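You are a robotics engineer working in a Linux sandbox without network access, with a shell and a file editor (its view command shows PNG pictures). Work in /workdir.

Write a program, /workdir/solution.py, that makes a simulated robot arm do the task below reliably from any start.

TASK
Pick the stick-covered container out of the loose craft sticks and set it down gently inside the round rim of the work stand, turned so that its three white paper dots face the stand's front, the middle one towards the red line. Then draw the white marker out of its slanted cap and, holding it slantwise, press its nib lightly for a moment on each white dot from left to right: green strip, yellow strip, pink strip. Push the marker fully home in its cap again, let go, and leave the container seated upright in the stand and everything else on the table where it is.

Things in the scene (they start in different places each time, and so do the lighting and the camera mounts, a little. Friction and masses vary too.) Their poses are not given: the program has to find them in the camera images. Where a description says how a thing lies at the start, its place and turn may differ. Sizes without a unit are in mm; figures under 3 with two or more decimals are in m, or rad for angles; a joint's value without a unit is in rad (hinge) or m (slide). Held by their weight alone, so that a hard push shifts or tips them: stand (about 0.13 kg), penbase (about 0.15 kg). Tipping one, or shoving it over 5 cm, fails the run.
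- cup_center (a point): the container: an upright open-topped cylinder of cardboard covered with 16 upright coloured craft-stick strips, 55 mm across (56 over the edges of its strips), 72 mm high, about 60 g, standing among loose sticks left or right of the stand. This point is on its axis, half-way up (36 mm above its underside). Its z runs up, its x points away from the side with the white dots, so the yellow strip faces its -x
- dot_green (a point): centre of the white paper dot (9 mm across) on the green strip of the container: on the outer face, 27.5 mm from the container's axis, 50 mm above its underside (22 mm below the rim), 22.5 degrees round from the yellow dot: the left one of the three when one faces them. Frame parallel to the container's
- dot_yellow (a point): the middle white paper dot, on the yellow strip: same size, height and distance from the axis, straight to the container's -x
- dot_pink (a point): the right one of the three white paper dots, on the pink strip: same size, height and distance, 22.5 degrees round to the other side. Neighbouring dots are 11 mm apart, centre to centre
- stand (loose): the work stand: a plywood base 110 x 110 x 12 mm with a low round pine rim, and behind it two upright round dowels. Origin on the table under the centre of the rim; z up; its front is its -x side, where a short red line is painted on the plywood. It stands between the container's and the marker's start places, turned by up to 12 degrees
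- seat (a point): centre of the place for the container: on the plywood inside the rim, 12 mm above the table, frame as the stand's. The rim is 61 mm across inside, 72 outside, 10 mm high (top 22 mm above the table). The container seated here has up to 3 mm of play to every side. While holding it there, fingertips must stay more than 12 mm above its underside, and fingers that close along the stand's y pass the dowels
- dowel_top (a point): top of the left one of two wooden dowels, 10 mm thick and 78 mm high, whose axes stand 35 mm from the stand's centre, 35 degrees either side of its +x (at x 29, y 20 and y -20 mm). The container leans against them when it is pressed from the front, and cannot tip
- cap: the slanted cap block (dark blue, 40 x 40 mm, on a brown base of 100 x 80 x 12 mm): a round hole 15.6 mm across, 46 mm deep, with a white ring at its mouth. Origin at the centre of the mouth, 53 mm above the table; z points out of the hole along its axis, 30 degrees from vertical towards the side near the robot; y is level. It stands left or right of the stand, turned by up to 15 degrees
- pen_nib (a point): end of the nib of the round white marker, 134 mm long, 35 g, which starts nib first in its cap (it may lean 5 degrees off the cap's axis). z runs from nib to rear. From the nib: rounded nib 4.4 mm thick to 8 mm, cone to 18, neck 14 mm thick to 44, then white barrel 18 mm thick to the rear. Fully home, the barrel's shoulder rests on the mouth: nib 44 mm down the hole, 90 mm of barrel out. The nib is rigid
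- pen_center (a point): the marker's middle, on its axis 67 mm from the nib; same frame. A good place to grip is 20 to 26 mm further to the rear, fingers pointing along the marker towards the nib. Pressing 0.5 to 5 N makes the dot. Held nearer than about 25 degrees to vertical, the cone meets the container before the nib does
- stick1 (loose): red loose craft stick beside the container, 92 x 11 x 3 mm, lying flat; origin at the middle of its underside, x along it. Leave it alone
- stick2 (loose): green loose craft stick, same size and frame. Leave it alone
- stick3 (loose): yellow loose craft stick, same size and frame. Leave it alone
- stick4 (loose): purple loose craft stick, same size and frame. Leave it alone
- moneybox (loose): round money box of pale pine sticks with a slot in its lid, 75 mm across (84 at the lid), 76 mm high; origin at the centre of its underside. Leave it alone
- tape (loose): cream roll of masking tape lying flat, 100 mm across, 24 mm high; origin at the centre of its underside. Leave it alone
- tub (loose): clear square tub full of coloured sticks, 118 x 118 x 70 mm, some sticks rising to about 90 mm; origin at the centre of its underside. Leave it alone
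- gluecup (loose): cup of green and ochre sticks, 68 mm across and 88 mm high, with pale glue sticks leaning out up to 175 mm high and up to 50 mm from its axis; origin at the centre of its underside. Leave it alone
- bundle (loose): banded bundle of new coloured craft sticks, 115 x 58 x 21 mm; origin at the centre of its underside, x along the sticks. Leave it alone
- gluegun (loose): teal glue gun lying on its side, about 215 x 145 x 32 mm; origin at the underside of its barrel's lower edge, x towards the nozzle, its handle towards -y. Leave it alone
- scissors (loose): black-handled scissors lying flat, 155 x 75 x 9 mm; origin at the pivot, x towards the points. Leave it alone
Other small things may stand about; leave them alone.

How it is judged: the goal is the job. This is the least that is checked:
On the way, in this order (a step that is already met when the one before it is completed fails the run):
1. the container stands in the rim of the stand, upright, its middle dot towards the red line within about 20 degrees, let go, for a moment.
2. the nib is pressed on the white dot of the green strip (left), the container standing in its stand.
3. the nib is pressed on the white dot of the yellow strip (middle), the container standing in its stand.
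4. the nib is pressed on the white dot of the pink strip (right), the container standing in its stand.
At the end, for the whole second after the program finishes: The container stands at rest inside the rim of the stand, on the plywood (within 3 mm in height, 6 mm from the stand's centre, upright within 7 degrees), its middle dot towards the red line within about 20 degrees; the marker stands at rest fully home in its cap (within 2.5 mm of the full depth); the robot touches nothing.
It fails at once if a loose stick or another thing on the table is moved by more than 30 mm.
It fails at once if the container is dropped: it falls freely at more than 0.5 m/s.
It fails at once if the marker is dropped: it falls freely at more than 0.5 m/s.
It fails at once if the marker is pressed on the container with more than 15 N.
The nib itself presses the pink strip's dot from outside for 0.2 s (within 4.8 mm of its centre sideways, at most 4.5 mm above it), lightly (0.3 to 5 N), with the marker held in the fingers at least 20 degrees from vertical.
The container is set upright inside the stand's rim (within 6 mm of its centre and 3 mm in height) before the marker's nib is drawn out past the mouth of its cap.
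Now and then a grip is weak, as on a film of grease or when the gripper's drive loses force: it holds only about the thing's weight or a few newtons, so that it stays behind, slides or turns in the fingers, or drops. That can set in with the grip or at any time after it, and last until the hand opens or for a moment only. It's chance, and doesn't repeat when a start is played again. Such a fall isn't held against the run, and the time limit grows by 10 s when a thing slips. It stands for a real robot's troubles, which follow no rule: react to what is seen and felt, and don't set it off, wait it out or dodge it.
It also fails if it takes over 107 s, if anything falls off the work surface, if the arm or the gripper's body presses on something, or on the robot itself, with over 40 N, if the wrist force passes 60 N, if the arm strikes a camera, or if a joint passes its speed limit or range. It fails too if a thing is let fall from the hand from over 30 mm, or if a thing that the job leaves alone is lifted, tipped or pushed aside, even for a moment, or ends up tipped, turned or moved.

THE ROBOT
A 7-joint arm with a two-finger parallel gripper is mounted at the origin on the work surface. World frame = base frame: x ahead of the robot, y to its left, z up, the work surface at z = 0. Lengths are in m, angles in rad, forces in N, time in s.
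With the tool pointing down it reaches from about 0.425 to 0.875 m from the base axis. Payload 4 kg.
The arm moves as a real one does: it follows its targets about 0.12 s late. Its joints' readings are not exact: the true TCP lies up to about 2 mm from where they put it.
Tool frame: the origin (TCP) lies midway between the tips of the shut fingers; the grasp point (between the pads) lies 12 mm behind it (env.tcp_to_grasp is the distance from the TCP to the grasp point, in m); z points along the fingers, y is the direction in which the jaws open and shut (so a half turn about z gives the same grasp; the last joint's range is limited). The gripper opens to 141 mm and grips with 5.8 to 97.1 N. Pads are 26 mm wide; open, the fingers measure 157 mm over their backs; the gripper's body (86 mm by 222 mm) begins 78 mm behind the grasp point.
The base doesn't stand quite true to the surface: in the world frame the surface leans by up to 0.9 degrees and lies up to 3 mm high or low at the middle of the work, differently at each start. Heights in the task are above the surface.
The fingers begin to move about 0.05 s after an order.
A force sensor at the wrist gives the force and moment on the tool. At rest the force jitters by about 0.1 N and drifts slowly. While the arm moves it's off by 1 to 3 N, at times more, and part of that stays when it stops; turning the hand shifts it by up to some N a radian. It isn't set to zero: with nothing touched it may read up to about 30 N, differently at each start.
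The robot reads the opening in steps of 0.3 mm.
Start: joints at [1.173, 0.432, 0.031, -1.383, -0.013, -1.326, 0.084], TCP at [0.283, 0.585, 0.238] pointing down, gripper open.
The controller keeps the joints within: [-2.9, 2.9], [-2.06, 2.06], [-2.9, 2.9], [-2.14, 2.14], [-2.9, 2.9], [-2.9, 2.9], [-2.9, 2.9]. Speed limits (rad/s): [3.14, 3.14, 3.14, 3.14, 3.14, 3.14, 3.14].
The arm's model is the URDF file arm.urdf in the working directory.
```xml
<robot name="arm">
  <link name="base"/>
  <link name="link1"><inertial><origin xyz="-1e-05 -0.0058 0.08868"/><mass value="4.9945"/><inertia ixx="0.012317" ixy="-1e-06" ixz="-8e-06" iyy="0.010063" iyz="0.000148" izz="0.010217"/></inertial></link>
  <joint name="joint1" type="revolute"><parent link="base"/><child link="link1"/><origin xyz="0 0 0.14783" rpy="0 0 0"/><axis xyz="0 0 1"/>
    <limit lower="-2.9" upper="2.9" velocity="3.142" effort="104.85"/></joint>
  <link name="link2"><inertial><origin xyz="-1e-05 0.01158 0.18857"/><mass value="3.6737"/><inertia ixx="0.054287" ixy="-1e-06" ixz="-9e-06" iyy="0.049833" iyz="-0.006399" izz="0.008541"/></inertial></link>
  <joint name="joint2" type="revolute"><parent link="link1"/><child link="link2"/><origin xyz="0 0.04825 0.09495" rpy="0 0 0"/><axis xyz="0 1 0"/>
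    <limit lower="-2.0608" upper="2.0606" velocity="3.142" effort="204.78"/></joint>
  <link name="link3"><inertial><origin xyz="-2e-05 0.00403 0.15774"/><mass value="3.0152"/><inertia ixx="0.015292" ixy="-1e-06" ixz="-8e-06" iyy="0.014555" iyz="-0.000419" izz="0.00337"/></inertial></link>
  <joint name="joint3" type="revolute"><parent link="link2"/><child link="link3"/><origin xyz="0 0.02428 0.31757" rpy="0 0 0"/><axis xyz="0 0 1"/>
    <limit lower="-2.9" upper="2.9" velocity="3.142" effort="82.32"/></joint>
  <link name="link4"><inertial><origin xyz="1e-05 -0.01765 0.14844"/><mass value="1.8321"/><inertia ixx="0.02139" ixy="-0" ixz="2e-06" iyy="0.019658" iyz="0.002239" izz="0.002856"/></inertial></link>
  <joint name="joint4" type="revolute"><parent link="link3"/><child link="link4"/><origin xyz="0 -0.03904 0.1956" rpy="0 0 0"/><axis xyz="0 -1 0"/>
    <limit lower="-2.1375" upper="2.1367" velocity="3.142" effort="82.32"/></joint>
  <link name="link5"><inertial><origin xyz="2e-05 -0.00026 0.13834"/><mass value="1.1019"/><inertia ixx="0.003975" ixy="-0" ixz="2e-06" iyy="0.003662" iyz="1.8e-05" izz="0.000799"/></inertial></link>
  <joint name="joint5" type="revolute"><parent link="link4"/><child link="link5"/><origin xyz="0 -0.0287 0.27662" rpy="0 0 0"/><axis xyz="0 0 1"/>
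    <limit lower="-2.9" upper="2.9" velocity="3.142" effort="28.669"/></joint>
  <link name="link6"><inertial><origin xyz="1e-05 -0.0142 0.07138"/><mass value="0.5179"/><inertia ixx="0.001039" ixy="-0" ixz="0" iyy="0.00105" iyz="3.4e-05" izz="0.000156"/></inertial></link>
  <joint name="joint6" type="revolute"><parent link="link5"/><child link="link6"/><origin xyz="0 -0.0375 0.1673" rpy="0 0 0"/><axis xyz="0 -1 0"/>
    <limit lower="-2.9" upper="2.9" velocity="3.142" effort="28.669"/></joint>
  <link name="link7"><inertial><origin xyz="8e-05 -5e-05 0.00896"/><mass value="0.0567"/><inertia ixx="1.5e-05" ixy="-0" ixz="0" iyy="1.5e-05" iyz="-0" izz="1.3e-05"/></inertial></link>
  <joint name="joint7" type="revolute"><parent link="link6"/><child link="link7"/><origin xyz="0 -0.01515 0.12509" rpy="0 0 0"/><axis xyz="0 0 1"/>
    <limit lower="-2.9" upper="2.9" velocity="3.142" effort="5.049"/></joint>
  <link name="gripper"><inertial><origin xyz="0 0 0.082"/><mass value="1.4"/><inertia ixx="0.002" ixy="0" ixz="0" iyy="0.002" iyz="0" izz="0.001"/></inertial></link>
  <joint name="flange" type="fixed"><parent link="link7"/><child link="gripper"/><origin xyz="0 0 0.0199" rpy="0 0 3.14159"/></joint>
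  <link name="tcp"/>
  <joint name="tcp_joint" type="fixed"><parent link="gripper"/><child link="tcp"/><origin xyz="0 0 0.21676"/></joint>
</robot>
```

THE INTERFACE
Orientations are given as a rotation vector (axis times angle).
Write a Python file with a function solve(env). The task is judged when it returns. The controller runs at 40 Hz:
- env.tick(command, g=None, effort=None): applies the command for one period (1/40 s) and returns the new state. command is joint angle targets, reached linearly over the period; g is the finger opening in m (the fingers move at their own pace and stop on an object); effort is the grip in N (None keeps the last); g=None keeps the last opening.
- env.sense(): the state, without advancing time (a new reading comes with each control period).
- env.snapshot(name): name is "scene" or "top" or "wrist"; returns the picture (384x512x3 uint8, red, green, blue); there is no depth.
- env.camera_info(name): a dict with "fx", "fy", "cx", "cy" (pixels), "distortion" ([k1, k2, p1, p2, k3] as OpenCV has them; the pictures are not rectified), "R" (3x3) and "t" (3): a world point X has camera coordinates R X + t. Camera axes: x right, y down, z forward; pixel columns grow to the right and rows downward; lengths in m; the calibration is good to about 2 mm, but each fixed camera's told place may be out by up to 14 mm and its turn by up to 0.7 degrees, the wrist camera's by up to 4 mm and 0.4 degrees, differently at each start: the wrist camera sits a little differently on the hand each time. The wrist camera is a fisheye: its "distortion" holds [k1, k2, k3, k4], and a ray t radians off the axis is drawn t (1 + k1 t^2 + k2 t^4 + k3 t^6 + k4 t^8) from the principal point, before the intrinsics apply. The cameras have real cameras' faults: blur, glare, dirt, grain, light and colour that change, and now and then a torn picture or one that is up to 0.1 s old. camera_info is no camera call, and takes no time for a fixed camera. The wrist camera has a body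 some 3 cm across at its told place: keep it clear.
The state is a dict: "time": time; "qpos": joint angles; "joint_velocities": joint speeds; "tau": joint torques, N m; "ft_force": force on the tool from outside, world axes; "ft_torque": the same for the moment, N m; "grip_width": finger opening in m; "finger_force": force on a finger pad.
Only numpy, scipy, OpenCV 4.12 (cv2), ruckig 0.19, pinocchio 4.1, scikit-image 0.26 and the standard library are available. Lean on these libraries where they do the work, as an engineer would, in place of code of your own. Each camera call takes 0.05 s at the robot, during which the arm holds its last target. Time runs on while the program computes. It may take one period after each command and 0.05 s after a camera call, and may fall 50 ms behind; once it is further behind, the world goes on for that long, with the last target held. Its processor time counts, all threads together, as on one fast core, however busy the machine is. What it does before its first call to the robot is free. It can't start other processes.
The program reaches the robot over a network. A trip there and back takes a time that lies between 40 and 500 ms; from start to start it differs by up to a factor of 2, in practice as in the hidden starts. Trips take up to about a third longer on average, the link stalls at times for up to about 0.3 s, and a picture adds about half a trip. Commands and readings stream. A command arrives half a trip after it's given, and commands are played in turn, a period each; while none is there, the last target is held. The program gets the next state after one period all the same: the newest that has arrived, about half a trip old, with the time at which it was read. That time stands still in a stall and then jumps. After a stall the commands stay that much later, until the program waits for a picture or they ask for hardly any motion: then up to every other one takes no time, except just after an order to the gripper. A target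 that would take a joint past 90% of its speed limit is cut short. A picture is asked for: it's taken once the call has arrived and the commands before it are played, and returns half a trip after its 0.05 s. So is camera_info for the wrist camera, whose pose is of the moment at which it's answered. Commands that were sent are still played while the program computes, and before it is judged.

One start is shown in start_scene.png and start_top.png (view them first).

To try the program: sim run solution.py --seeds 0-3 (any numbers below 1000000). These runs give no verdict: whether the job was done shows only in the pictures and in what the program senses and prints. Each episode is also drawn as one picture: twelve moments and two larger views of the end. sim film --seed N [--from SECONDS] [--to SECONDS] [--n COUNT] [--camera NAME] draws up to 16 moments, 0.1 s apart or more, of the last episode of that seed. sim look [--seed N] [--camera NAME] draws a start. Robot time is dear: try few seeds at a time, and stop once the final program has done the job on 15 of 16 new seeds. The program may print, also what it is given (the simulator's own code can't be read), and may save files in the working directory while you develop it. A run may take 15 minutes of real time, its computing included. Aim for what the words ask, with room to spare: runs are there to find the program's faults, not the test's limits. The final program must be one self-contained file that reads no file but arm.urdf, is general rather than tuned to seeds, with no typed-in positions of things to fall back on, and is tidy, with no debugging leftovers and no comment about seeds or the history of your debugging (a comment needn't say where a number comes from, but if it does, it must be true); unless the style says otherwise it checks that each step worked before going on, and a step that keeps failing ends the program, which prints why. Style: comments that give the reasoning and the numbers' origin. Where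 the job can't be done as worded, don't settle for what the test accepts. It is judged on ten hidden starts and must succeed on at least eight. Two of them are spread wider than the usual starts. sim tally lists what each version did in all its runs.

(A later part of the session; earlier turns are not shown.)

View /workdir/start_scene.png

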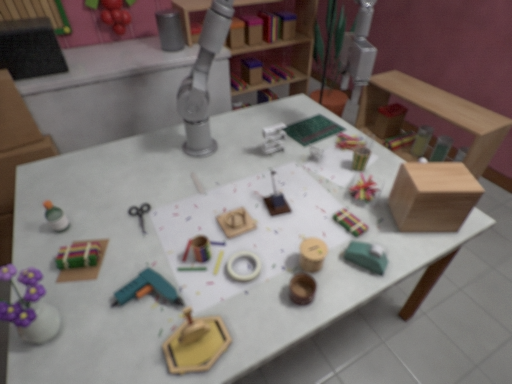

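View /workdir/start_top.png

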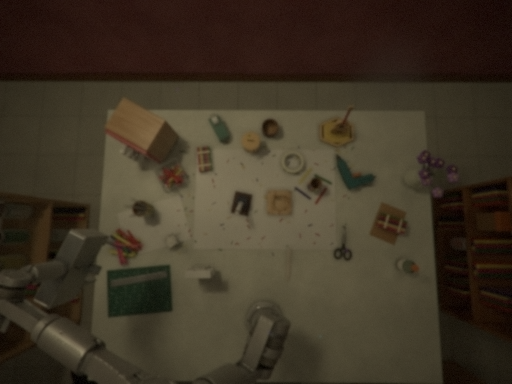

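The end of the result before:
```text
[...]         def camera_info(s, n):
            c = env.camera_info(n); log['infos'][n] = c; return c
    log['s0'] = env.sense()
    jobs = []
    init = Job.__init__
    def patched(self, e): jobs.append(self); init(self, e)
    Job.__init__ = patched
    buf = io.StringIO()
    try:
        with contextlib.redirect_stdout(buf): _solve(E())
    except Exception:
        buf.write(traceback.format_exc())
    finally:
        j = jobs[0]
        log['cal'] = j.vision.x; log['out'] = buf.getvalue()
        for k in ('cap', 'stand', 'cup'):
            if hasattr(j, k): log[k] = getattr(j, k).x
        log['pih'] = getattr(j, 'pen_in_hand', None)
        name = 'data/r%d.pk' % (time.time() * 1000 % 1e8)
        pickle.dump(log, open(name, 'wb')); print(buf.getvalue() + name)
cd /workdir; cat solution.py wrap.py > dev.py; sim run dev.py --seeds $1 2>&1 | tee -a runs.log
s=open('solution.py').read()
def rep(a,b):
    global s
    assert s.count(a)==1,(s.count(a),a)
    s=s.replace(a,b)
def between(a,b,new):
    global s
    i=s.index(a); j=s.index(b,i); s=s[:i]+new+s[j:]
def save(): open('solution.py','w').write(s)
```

```bash
cd /workdir && sed -n 880,1035p solution.py
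```

```bash
cd /workdir && sed -n 1236,1310p solution.py; ls -t data | head -30; tail -80 runs.log
```

```text

    # ------------------------------------------------------------ the container

    def seat_cup(self):
        for attempt in range(4):
            try:
                self.pick_cup(calibrate=attempt == 0)
                self.place_cup()
            except Setback as reason:
                self.say(reason)
                self.abandon_cup()
            self.find_cup()
            seated = self.cup_on_seat = inv(self.stand.T @ frame(SEAT_HEIGHT * UP)) @ self.cup.T
            off, turn = seated[:3, 3], np.arctan2(seated[1, 0], seated[0, 0])
            self.say(f"container {np.round(off * 1e3, 1)} mm from the seat, turned {np.degrees(turn):.0f} deg, "
                     f"leaning {np.degrees(slant(seated)):.0f} deg")
            # Left on the rim, its middle would be 5 mm high or more.
            if norm(off[:2]) < 0.005 and off[2] < 0.004 and slant(seated) < np.radians(5) and abs(turn) < np.radians(12):
                return
        raise Failure("the container could not be seated in the stand")

    def cup_grasp(self, turn=0.0):
        """The jaws close along the container's y: on two flat strips, and later past the dowels."""
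        point, axis = apply(self.cup.T, CUP_GRIP * UP), self.cup.T[:3, 2]
        yaw = wrist_yaw(self.cup.x[2] + self.vision.x[10] + turn, point)
        lean = -np.arctan2(axis @ heading(yaw), axis[2])
        for tilt in np.linspace(lean if abs(lean) > np.radians(4) else 0, 0, 4):
            if reachable(np.r_[point, yaw, tilt], 0.02):
                break
        return np.r_[point, yaw, tilt]

    def pick_cup(self, calibrate):
        arm = self.arm
        # Joint 7 stops 15 degrees short of a half turn. A container whose grasp falls into that
        # gap is taken two strips further round and first turned on the spot by that much.
        around = self.cup_grasp()[3] - wrist_middle(self.cup.x)
        turn = -2 * STRIP * np.sign(around) if abs(around) > JOINT_RANGE[6] - 0.07 else 0.0
        arm.opening = 0.085
        above = shifted(self.cup_grasp(turn), 0.055 * UP)
        self.cup.views.append(self.look_from(above))
        self.vision.refine([self.cap, self.stand, self.cup] if calibrate else [self.cup], calibrate, reaches=(2, 1.5))
        pose = self.cup_grasp(turn)
        pose[3] = above[3] + wrap(pose[3] - above[3])
        arm.move(shifted(pose, 0.035 * UP), pose, speed=0.15)
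        self.close_on_cup()
        if turn:
            turned = pose + (0, 0, 0, turn, 0)
            arm.move(shifted(pose, 0.005 * UP), shifted(turned, 0.005 * UP))
            arm.tare()
            arm.push(shifted(turned, -0.001 * UP), 1.2, last=0.002)
            arm.grip(0.072)
            arm.move(pose)
            self.close_on_cup()
        # The pads have squared the container with the hand, except for any lean between them.
        axis = hand_frame(pose)[:3, :3].T @ self.cup.T[:3, 2]
        swing = np.arctan2(axis[0], -axis[2]) if slant(self.cup.T) > np.radians(4) else 0.0
        self.held = frame(yaw=self.vision.x[10], roll=np.pi) @ frame(pitch=swing) @ frame(-CUP_GRIP * UP)
        self.check_cup()
        underside = self.cup.T[2, 3] - self.vision.table_height(self.cup.x)
        arm.move(shifted(pose, max(CARRY_HEIGHT - underside, 0.012) * UP), speed=0.1)
        self.check_cup()

    def close_on_cup(self):
        self.arm.settle()
        opening = self.arm.grip(0.0, 20)
        if abs(opening - 2 * CUP_RADIUS) > 0.004:
            raise Setback(f"the fingers closed to {opening * 1e3:.0f} mm, not on the container")

    def check_cup(self, still=False):
        """Measure how the container hangs in the hand; returns the picture."""
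        view = self.arm.look(still)
        if view.opening < 2 * CUP_RADIUS - 0.006:
            raise Setback("the container has slipped out of the fingers")
        vision, before = self.vision, self.held

        def held(x):    # Held above its centre of mass, it may slide down but does not swing.
            return before @ frame(x[:3], x[3])

        firm, slid = (Thing(cup_outline, lambda x: view.hand @ held(x), np.zeros(4), [0.0015, 0.001, 0.002, 0.03], [view])
                      for _ in range(2))
        vision.scan(slid, 0, [-0.001, 0, 0.001], 2, np.arange(-0.024, 0.007, 0.001))
        for cup in (firm, slid):
            vision.refine([cup], reaches=(3, 2, 1.5), wobble=0)
        cup = slid if vision.quality(slid) > vision.quality(firm) + 0.06 else firm
        self.say(f"held {(cup.x * 1e3).round(1)} q {vision.quality(firm):.2f} {vision.quality(slid):.2f}")  #DBG
        if vision.quality(cup) > 0.3:       # else the picture is spoilt, and the fingers' word stands
            self.held = held(cup.x)
        if self.held[2, 3] > CUP_GRIP + 0.012:
            raise Setback("the container is sliding out of the fingers")
        return view

    def holding_cup(self, x, y, z):
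        return pose_for(self.held, self.stand.T @ frame((x, y, z)))

    def place_cup(self):
        """The container stays low, so it comes in from the front, where there are no dowels."""
        arm = self.arm
        here = apply(inv(self.stand.T), arm.pose[:3])
        if norm(here[:2]) > 0.08:
            ahead = np.clip(norm(self.stand.x[:2]) - 0.45, 0.02, 0.08)
            arm.move(self.holding_cup(-ahead, np.sign(here[1]) * 0.08, CARRY_HEIGHT), speed=0.2)
            self.check_cup()
        for _ in range(3):
            arm.move(self.holding_cup(-0.008, 0, CARRY_HEIGHT), speed=0.12)
            view = self.check_cup(still=True)
            old = self.stand.x  #DBG
            self.stand = self.follow(self.stand, [view], 0.001, filled_stand_outline)
            self.say(f"stand moved {((self.stand.x - old) * 1e3).round(1)} q {self.vision.quality(self.stand):.2f}")  #DBG
            # Joint friction throws the hand 2 mm outwards as it starts down: let that pass above the rim.
            arm.move(self.holding_cup(-0.0015, 0, CARRY_HEIGHT), self.holding_cup(-0.0005, 0, RIM_HEIGHT + 0.0035))
            arm.tare()
            touched = arm.push(self.holding_cup(0, 0, SEAT_HEIGHT - 0.004), 1.2, last=0.007, fast=0.012)
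            gap = arm.hand()[2, 3] - self.holding_cup(0, 0, SEAT_HEIGHT)[2]
            self.say(f"touch {touched} gap {gap * 1e3:.1f}")  #DBG
            if gap < 0.0055:
                return self.let_go(0.08, 0.115)
            self.say("the container met the rim")
            # The moment at the height of contact tells which side it is resting on; the seat is the other way.
            force = arm.felt()
            moment = arm.felt("ft_torque") + np.cross((FLANGE + CUP_GRIP) * UP, force)
            self.stand.x[:2] += 0.003 * heading(np.arctan2(-moment[0], moment[1]))[:2]
            arm.move(self.holding_cup(0, 0, CARRY_HEIGHT))
        raise Setback("the container does not go into the rim")

    def abandon_cup(self):
        """Set the container down where it is, if it is still in the fingers, and let go."""
        arm = self.arm
        if self.held is not None and arm.state["grip_width"] > 2 * CUP_RADIUS - 0.006:
            arm.tare()
            table = self.vision.table_height(arm.pose)
            arm.push(np.r_[arm.pose[:2], table + self.held[2, 3] - 0.003, arm.pose[3:]], 1.2, last=0.005)
        self.let_go(0.09, 0.13)

    def find_cup(self):
        """Find the container under the hand, which has just let go of it. It should be in the
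        stand, but after a slip it may be on the table, or leaning on the stand's edge or rim."""
        arm, vision = self.arm, self.vision
        arm.opening = 0.12
        here = arm.pose[:2]
        views = [arm.look()]
        yaw = np.sign(self.cap.x[1] - here[1]) * np.radians(115)    # shows the dots' side, and leads on to the cap
        if abs(arm.pose[3] - yaw) < 1 or abs(arm.pose[3] - yaw) > 3:
            yaw = 0
        height = 0.13 if norm(here - self.cap.x[:2]) > 0.15 else LOOK_HEIGHT
        views.append(self.look_from(self.viewpoint(here + 0.015 * heading(yaw)[:2], yaw, height)))
        if norm(here - self.stand.x[:2]) < 0.12:
            self.stand = self.follow(self.stand, views, 0.002, filled_stand_outline)

        def place(x):   # the mouth's place, the turn, the mouth's rise above a container on the table, the lean
            return (vision.on_table((*x[:2], 0, self.stand.x[3])) @ frame((CUP_HEIGHT + x[3]) * UP, 0, x[4], x[5])
                    @ frame(-CUP_HEIGHT * UP, x[2]))

        cup = Thing(seated_cup_outline, place, [*self.stand.x[:3], SEAT_HEIGHT, 0, 0], [0.01, 0.01, 1, 0.004, 0.02, 0.02], views)
        vision.refine([cup], reaches=(3, 2, 1.5))
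        self.say(f"seated q {vision.quality(cup):.2f}")  #DBG
        if vision.quality(cup) < 0.45:
```

```text
        for enough in (0.9 * PRESS, 1.1 * PRESS):       # the lag adds another millimetre after the stop
            arm.creep(max(left(), 0.0007) * bearing, 0.003, lambda: force(3) > enough)
            arm.hold(0.6)
            kept = min(force(6), 2 * force(12) - force(6))      # the last two 0.15 s stretches
            self.say(f"press {kept:.2f} at {(self.stand.T[:3, :3].T @ (arm.hand()[:3, 3] - start[:3]) * 1e3).round(1)} of {expected * 1e3:.1f}")  #DBG
            if kept >= PRESS:
                break
        return kept

    def return_pen(self):
        arm = self.arm
        nib = apply(hand_frame(arm.pose), self.held[:3, 3])
        if norm(nib[:2] - self.cap.x[:2]) > 0.07:       # back the way it came, round the container
            clear = shifted(arm.pose, max(0.085 - nib[2], 0) * UP - 0.008 * heading(arm.pose[3]))
            way = [clear, shifted(clear, np.sign(self.cap.x[1] - nib[1]) * 0.07 * self.stand.T[:3, 1])]
        else:
            way = []
        view = self.look_from(*way, self.waiting_pose(), speed=0.25)
        if self.pen_is_firm(view, 0.002) or view.opening > 2 * PEN_RADIUS - 0.005:
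            self.insert_pen()
        else:
            self.say("the marker has fallen out of the fingers")
        self.let_go(0.06, LOOK_HEIGHT)

    def insert_pen(self):
        """The neck has 0.8 mm of play and may catch on the hole's lip where the cone ends, 18 mm
        from the nib. On the upper lip it frees itself at 3 to 5 N, as the light base slides back.
        On the lower lip it jams, so a retry first aims higher."""
        arm, axis = self.arm, self.hole[:3, 2]
        arm.move(self.hole_pose(0.014), self.hole_pose(0.004), speed=0.1)
        for higher in (0.0013, 0.0, 0.0013, -0.003, 0.0):
            arm.tare()
            touched = (arm.push(self.hole_pose(-0.009), 2.5, last=0.001, fast=0.025, slow=0.014, linger=0)
                       or arm.push(self.hole_pose(-0.027), 6, last=0.018, slow=0.014, linger=0)
                       or arm.push(self.hole_pose(-PEN_NECK - 0.004), 2.5, last=0.007, fast=0.025))
            sideways = arm.felt("ft_torque") @ heading(self.cap.x[2]) / FLANGE
            out = (arm.hand()[:3, 3] - self.hole_pose(0.0)[:3]) @ axis
            self.felt_home = touched and abs(out + PEN_NECK) < 0.0025
            self.say(f"home {touched} short {(out + PEN_NECK) * 1e3:.1f} {arm.felt().round(1)} {sideways:.2f}")  #DBG
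            if out < 0.008 - PEN_NECK:      # the next look tells whether it is all the way home
                return
            self.say(f"the marker stuck {(out + PEN_NECK) * 1e3:.0f} mm short of home")
            if out > -0.012:        # before the cone was in: the hole is not where it was
                self.look_at_hole()
            else:                   # a lip at the side pushes towards the middle, 1 mm for each newton
                self.hole = self.hole @ frame((higher, np.clip(0.001 * sideways, -0.001, 0.001), 0))
            arm.move(self.hole_pose(0.004), speed=0.07)
        raise Failure("the marker does not go into its cap")

    def look_at_hole(self):
        view = self.look_from(self.hole_pose(0.014), self.waiting_pose(), speed=0.1)
        self.pen_is_firm(view, 0.002)
        self.cap = self.follow(self.cap, [view], 0.003)
        self.hole = self.cap.T @ MOUTH
        self.arm.move(self.hole_pose(0.014), speed=0.1)

    def waiting_pose(self):
        """In front of the cap's base, where the marker shows well against the table."""
        return shifted(self.hole_pose(0.0), 0.032 * UP - 0.045 * heading(self.cap.x[2]))

    def hole_pose(self, out):
        """The pose that lays the held marker along the hole, its nib so far out of the mouth.
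        Going in, the hand rides about 0.7 mm higher than its readings say (measured from catches)."""
        return pose_for(self.held, self.hole @ frame((-0.0007, 0, out)))


def solve(env):
    try:
        Job(env).run()
    except Failure as reason:
        print(f"Stopped: {reason}")
r20983574.pk
r20980939.pk
r20867523.pk
r20860914.pk
r20825794.pk
r20821402.pk
r20394992.pk
r20393744.pk
r20239481.pk
r20219329.pk
r20213908.pk
r20212451.pk
r19909223.pk
r19906153.pk
r19822847.pk
r19781123.pk
r19769771.pk
r19756820.pk
r19462194.pk
r19371918.pk
r19363122.pk
r19361048.pk
r19034130.pk
r18965533.pk
r18945962.pk
r18177693.pk
r18002321.pk
s1799217322.3809.pk
s1799217281.7528.pk
s1799217281.6675.pk
     14.4 s  found cap at [ 0.581 -0.097] turned -11 deg, stand at [0.516 0.078] turned -8 deg, cup at [0.655 0.259] turned 122 deg
     14.4 s  cal [ -0.7  -2.1   0.6   0.4   1.   -0.    1.1  -2.    7.7 -62.4 -16.8] q [0.58, 0.52, 0.61]
     20.9 s  held [ -1.3   0.7  -1.2 -13. ] q 0.50 0.50
     21.8 s  held [-0.2 -0.1 -0.5 -3.8] q 0.48 0.49
     24.4 s  held [-0.4 -0.3 -0.6 12.5] q 0.59 0.59
     26.8 s  held [-0.  -0.3 -0.5 15.6] q 0.55 0.55
     26.8 s  stand moved [ 0.2 -0.5 -0.5 -0.1] q 0.53
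     30.5 s  touch True gap 0.7
     35.3 s  seated q 0.62
     35.3 s  strips -7.5 0.95 0.48
     35.3 s  container [-0.5  1.2  0.9] mm from the seat, turned 1 deg, leaning 0 deg
     38.5 s  cap [ 0.581  -0.0966 -0.1902  0.0008] q 0.60 pen [-29.8  -5.8  -0. ] q 0.42 [-27.4  -6.3   0. ] q 0.42
     43.8 s  hole 27 ring 206 219
     46.8 s  pen held [ 0.1 -0.2 -0.4 -0.9] [ -0.   -0.2  -0.3 -12.8] q [0.63 0.64] moves [0.5 0.9]
     46.8 s  stand [ 0.7 -1.   5.  -0.1] q 0.56 tops [-1.   1.6] 0.3 fit 0.89
     50.9 s  press 0.48 at [ 5.3  0.  -1.1] of 6.0
     51.8 s  press 0.49 at [ 6.5  0.1 -1.5] of 6.0
     53.1 s  pen held [ 0.   0.   0.  -0.5] [ -0.    0.    0.1 -10. ] q [0.64 0.64] moves [0.  0.4]
     53.1 s  pressed the green dot with 0.49 N
     53.1 s  stand [ 1.5 -0.5 -0.3 -0.2] q 0.53 tops [1.4 1.2] -0.3 fit 0.86
     56.5 s  press 0.48 at [ 3.8 -0.  -0.2] of 3.0
     57.4 s  press 0.52 at [ 4.8 -0.1 -0.6] of 3.0
     58.7 s  pen held [ 0.1  0.   0.  -0.6] [ 0.   0.   0.1 -5. ] q [0.61 0.61] moves [0.  0.2]
     58.7 s  pressed the yellow dot with 0.52 N
     58.7 s  stand [ 1.9 -0.1 -6.2 -0.1] q 0.52 tops [1.7 1.3] 0.2 fit 0.85
     62.1 s  press 0.52 at [ 4.  -0.  -0.1] of 3.0
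     63.4 s  pen held [ 0.  -0.   0.  -0.4] [-0.   0.   0.1 -5.9] q [0.65 0.66] moves [0.  0.2]
     63.4 s  pressed the pink dot with 0.52 N
     66.0 s  pen held [-0.  -0.  -0.   0.1] [-0.  -0.   0.  -1.5] q [0.65 0.65] moves [0.  0.1]
     71.8 s  home True short -0.7 [-0.9  0.1  2.9] -0.04
     74.9 s  cap [ 0.5814 -0.0961 -0.1946  0.0008] q 0.69 pen [-25.2 -10.6   0. ] q 0.65 [-25.1 -10.6  -0. ] q 0.65
     74.9 s  the marker is home
     74.9 s  done
    data/r20983574.pk
seed 17: ran (72.13 s, 1.97 s of it while the program computed)
  peaks (forces smoothed over 0.04 s; joint_speed as a share of its limit): {'wrist_N': 5.7, 'joint_speed': 0.73}
  printed:
     13.8 s  cap 0.59 views 2
     13.8 s  stand 0.53 views 4
     13.8 s  cup 0.76 views 2
     13.8 s  strips 116.7 0.94 0.40
     13.8 s  found cap at [ 0.61  -0.289] turned 3 deg, stand at [0.634 0.023] turned -3 deg, cup at [0.467 0.199] turned 116 deg
     13.8 s  cal [ -0.5   2.    1.3  -0.1  -0.2  -0.4   0.7   5.1  18.5 -94.8 -21.7] q [0.6, 0.57, 0.7]
     19.5 s  held [ -1.3   0.3   0.4 -10.3] q 0.67 0.67
     20.4 s  held [-0.1 -0.  -0.2 -5.7] q 0.67 0.67
     22.7 s  held [-0.1  0.1  0.1  5. ] q 0.54 0.54
     25.0 s  held [-0.   0.  -0.   4.3] q 0.52 0.53
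     25.0 s  stand moved [ 0.8 -0.8 -2.8 -0.1] q 0.48
     27.6 s  touch True gap 2.2
     32.3 s  seated q 0.66
     32.3 s  strips -3.3 0.89 0.41
     32.3 s  container [-0.3 -0.5  0.6] mm from the seat, turned -0 deg, leaning 0 deg
     35.8 s  cap [ 0.6105 -0.2896  0.0553  0.0008] q 0.62 pen [-31.1  -2.   -0. ] q 0.56 [-28.3  -1.9  -0.3] q 0.57
     40.2 s  hole 11 ring 110 189
     43.8 s  pen held [-0.2 -0.4  0.6  0.8] [-0.  -0.4  0.6  8.6] q [0.66 0.66] moves [0.7 1. ]
     43.8 s  stand [ 1.4 -0.1  5.1 -0.1] q 0.54 tops [-0.4 -0.8] -0.0 fit 0.90
     48.0 s  press 0.66 at [ 5.9 -0.  -0.9] of 5.4
     49.2 s  pen held [-0.1 -0.  -0.1  0.6] [-0.  -0.  -0.1  8.7] q [0.63 0.62] moves [0.  0.4]
     49.2 s  pressed the green dot with 0.66 N
     49.2 s  stand [ 0.7 -0.2  2.3 -0.1] q 0.52 tops [ 1.  -1.3] -0.9 fit 0.90
     52.6 s  press 0.61 at [ 4.4 -0.  -0.1] of 3.0
     53.7 s  pen held [-0.1 -0.1 -0.1  0.7] [-0.  -0.1 -0.1  7.9] q [0.64 0.64] moves [0.1 0.3]
     53.7 s  pressed the yellow dot with 0.61 N
     53.7 s  stand [ 0.6  0.2 -5.1 -0.2] q 0.49 tops [ 1.  -1.6] -0.2 fit 0.85
     57.4 s  press 0.59 at [ 5.1 -0.  -0.3] of 3.0
     58.6 s  pen held [-0.1 -0.  -0.1  0.7] [-0.  -0.  -0.1  5.9] q [0.65 0.65] moves [0.1 0.3]
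     58.6 s  pressed the pink dot with 0.59 N
     62.0 s  pen held [-0.1  0.  -0.1  0.7] [-0.  -0.  -0.2  8.4] q [0.66 0.66] moves [0.  0.3]
     67.6 s  home True short -0.1 [-1.2 -0.1  2.8] 0.26
     70.6 s  cap [ 0.6106 -0.2899  0.05    0.0007] q 0.67 pen [-26.2  -5.5   0. ] q 0.61 [-24.9  -8.7   0.2] q 0.63
     70.6 s  the marker is home
     70.6 s  done
    data/r20980939.pk
seed 6 drawn, picture: /workdir/pics/film_34_6.png
seed 12 drawn, picture: /workdir/pics/film_34_12.png
seed 14 drawn, picture: /workdir/pics/film_34_14.png
seed 15 drawn, picture: /workdir/pics/film_34_15.png
seed 16 drawn, picture: /workdir/pics/film_34_16.png
seed 17 drawn, picture: /workdir/pics/film_34_17.png
6 run
```

```bash
cd /workdir && cat > ff.py <<'E'
import pickle,glob,os,numpy as np
for f in sorted(glob.glob('data/r*.pk'),key=os.path.getmtime):
    L=pickle.load(open(f,'rb'))
    T=L['ticks']
    if len(T)<1000: continue
    t=np.array([s['time'] for q,g,s in T]);w=np.array([s['grip_width'] for q,g,s in T]);ff=np.array([np.mean(s['finger_force']) for q,g,s in T]);g=np.array([1 if g is None else g for q,g,s in T])
    sh=(g==0).astype(int); d=np.diff(np.r_[0,sh,0]); out=[]
    for a,b in zip(np.where(d==1)[0],np.where(d==-1)[0]):
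        m=np.arange(a,b); m=m[t[m]>t[a]+1.5]
        if len(m): out.append(f"[{t[a]:.0f}-{t[b-1]:.0f} w{np.median(w[m])*1e3:.0f} med {np.median(ff[m]):.1f} min {ff[m].min():.1f}@{t[m][ff[m].argmin()]:.1f} max {ff[m].max():.1f}]")
    print(f[5:],*out)
E
python3 ff.py; sim tally | tail -20
```

```text
r18177693.pk [18-27 w55 med 20.0 min 19.9@26.9 max 20.0] [38-76 w17 med 40.0 min 40.0@76.2 max 40.0]
r18945962.pk [19-22 w55 med 20.0 min 20.0@20.4 max 20.0] [24-33 w55 med 20.0 min 20.0@26.8 max 20.0] [42-75 w17 med 39.9 min 39.9@67.6 max 39.9]
r18965533.pk [18-22 w55 med 20.0 min 20.0@19.5 max 20.0] [23-32 w55 med 20.0 min 20.0@26.1 max 20.0] [42-80 w17 med 40.0 min 40.0@66.4 max 40.0]
r19034130.pk [18-22 w55 med 20.0 min 20.0@19.8 max 20.0] [24-43 w55 med 20.0 min 20.0@27.2 max 20.0] [52-55 w55 med 19.9 min 19.9@53.9 max 20.0] [65-78 w55 med 19.9 min 19.9@69.5 max 20.0] [88-102 w55 med 20.0 min 3.0@96.8 max 20.1]
r19361048.pk [18-28 w55 med 19.9 min 19.9@21.2 max 19.9] [38-73 w17 med 40.0 min 40.0@64.7 max 40.0]
r19363122.pk [17-28 w55 med 20.0 min 20.0@21.1 max 20.0] [38-74 w17 med 40.0 min 40.0@64.1 max 40.0]
r19371918.pk [19-22 w55 med 20.0 min 20.0@20.0 max 20.0] [24-34 w55 med 20.0 min 19.9@27.1 max 20.0] [44-77 w17 med 40.0 min 40.0@68.5 max 40.0]
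r19462194.pk [19-22 w55 med 20.0 min 20.0@20.2 max 20.0] [36-46 w55 med 20.0 min 20.0@39.2 max 20.0] [56-70 w17 med 40.0 min 40.0@61.1 max 40.0] [75-107 w17 med 39.9 min 39.9@79.7 max 39.9] [112-127 w17 med 40.0 min 40.0@116.2 max 40.0]
r19756820.pk [18-28 w55 med 20.0 min 20.0@21.5 max 20.0] [37-69 w17 med 40.0 min 40.0@60.7 max 40.0]
r19769771.pk [18-21 w55 med 20.0 min 5.4@21.4 max 20.0] [24-34 w55 med 16.8 min 16.8@27.1 max 16.8] [45-80 w17 med 40.0 min 40.0@63.8 max 40.0]
r19781123.pk [19-30 w55 med 20.0 min 20.0@22.6 max 20.0] [40-84 w17 med 40.0 min 40.0@72.4 max 40.0]
r19822847.pk [20-31 w55 med 20.0 min 20.0@24.0 max 20.0] [43-77 w17 med 40.0 min 1.6@44.1 max 40.0] [83-104 w17 med 40.0 min 40.0@90.4 max 40.0]
r19906153.pk [19-29 w55 med 20.0 min 20.0@21.6 max 20.0] [39-77 w17 med 40.0 min 40.0@44.4 max 40.0]
r19909223.pk [18-27 w55 med 20.0 min 20.0@21.0 max 20.0] [36-72 w17 med 40.0 min 40.0@64.6 max 40.0]
r20212451.pk [19-29 w55 med 19.9 min 19.9@29.3 max 19.9] [40-78 w17 med 40.0 min 40.0@68.4 max 40.0]
r20213908.pk [20-30 w55 med 20.0 min 20.0@23.5 max 20.0] [40-77 w17 med 40.0 min 40.0@64.7 max 40.0]
r20219329.pk [21-31 w55 med 20.0 min 20.0@24.2 max 20.0] [42-84 w17 med 40.0 min 40.0@47.8 max 40.0]
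r20239481.pk [18-20 w55 med 2.6 min 2.6@19.9 max 2.6] [29-39 w55 med 20.0 min 4.9@32.6 max 20.0] [50-87 w17 med 40.0 min 40.0@55.1 max 40.0]
r20393744.pk [18-28 w55 med 20.0 min 20.0@23.4 max 20.0] [39-77 w17 med 40.0 min 40.0@43.8 max 40.0]
r20394992.pk [19-29 w55 med 20.0 min 20.0@21.6 max 20.0] [39-82 w17 med 39.7 min 39.7@64.8 max 39.7]
r20821402.pk [18-28 w55 med 20.0 min 20.0@21.3 max 20.0] [39-68 w17 med 40.0 min 40.0@60.2 max 40.0]
r20825794.pk [20-31 w55 med 20.0 min 20.0@24.0 max 20.0] [43-73 w17 med 40.0 min 40.0@64.6 max 40.0]
r20860914.pk [31-41 w55 med 20.0 min 20.0@35.0 max 20.0] [51-79 w17 med 40.0 min 39.9@71.9 max 40.0]
r20867523.pk [18-28 w55 med 20.0 min 20.0@21.6 max 20.0] [38-60 w18 med 26.9 min 26.9@43.3 max 39.7] [65-91 w17 med 40.0 min 40.0@84.8 max 40.0]
r20980939.pk [19-28 w55 med 20.0 min 20.0@21.8 max 20.0] [37-68 w17 med 39.9 min 39.9@42.9 max 39.9]
r20983574.pk [20-30 w55 med 20.0 min 20.0@23.3 max 20.0] [41-72 w17 med 40.0 min 40.0@44.9 max 40.0]
version 1, p0.py: 1 runs, on seeds 0; peak wrist force 0 N, highest fall 0 mm, largest shift of a thing to be left alone 0 mm
version 2, p1.py: 1 runs, on seeds 0; peak wrist force 6 N, highest fall 0 mm, largest shift of a thing to be left alone 0 mm
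version 3, p2.py: 5 runs, on seeds 0-1,4,8,11; peak wrist force 7 N, highest fall 0 mm, largest shift of a thing to be left alone 0 mm
version 4, dev.py: 1 runs, on seeds 4; peak wrist force 1 N, highest fall 0 mm, largest shift of a thing to be left alone 0 mm
version 5, dev.py: 1 runs, on seeds 4; peak wrist force 9 N, highest fall 0 mm, largest shift of a thing to be left alone 0 mm
version 6, dev.py: 3 runs, on seeds 0-1,8; peak wrist force 13 N, highest fall 0 mm, largest shift of a thing to be left alone 0 mm
version 7, dev.py: 4 runs, on seeds 0,2-3,5; peak wrist force 9 N, highest fall 0 mm, largest shift of a thing to be left alone 0 mm
version 8, dev.py: 6 runs, on seeds 3,6-7,9-11; peak wrist force 21 N, highest fall 0 mm, largest shift of a thing to be left alone 0 mm
version 9, dev.py: 6 runs, on seeds 6-7,10,12-14; peak wrist force 8 N, highest fall 0 mm, largest shift of a thing to be left alone 0 mm
version 10, dev.py: 6 runs, on seeds 6,12,14-17; peak wrist force 7 N, highest fall 0 mm, largest shift of a thing to be left alone 0 mm
The program as it stands hasn't run.
```

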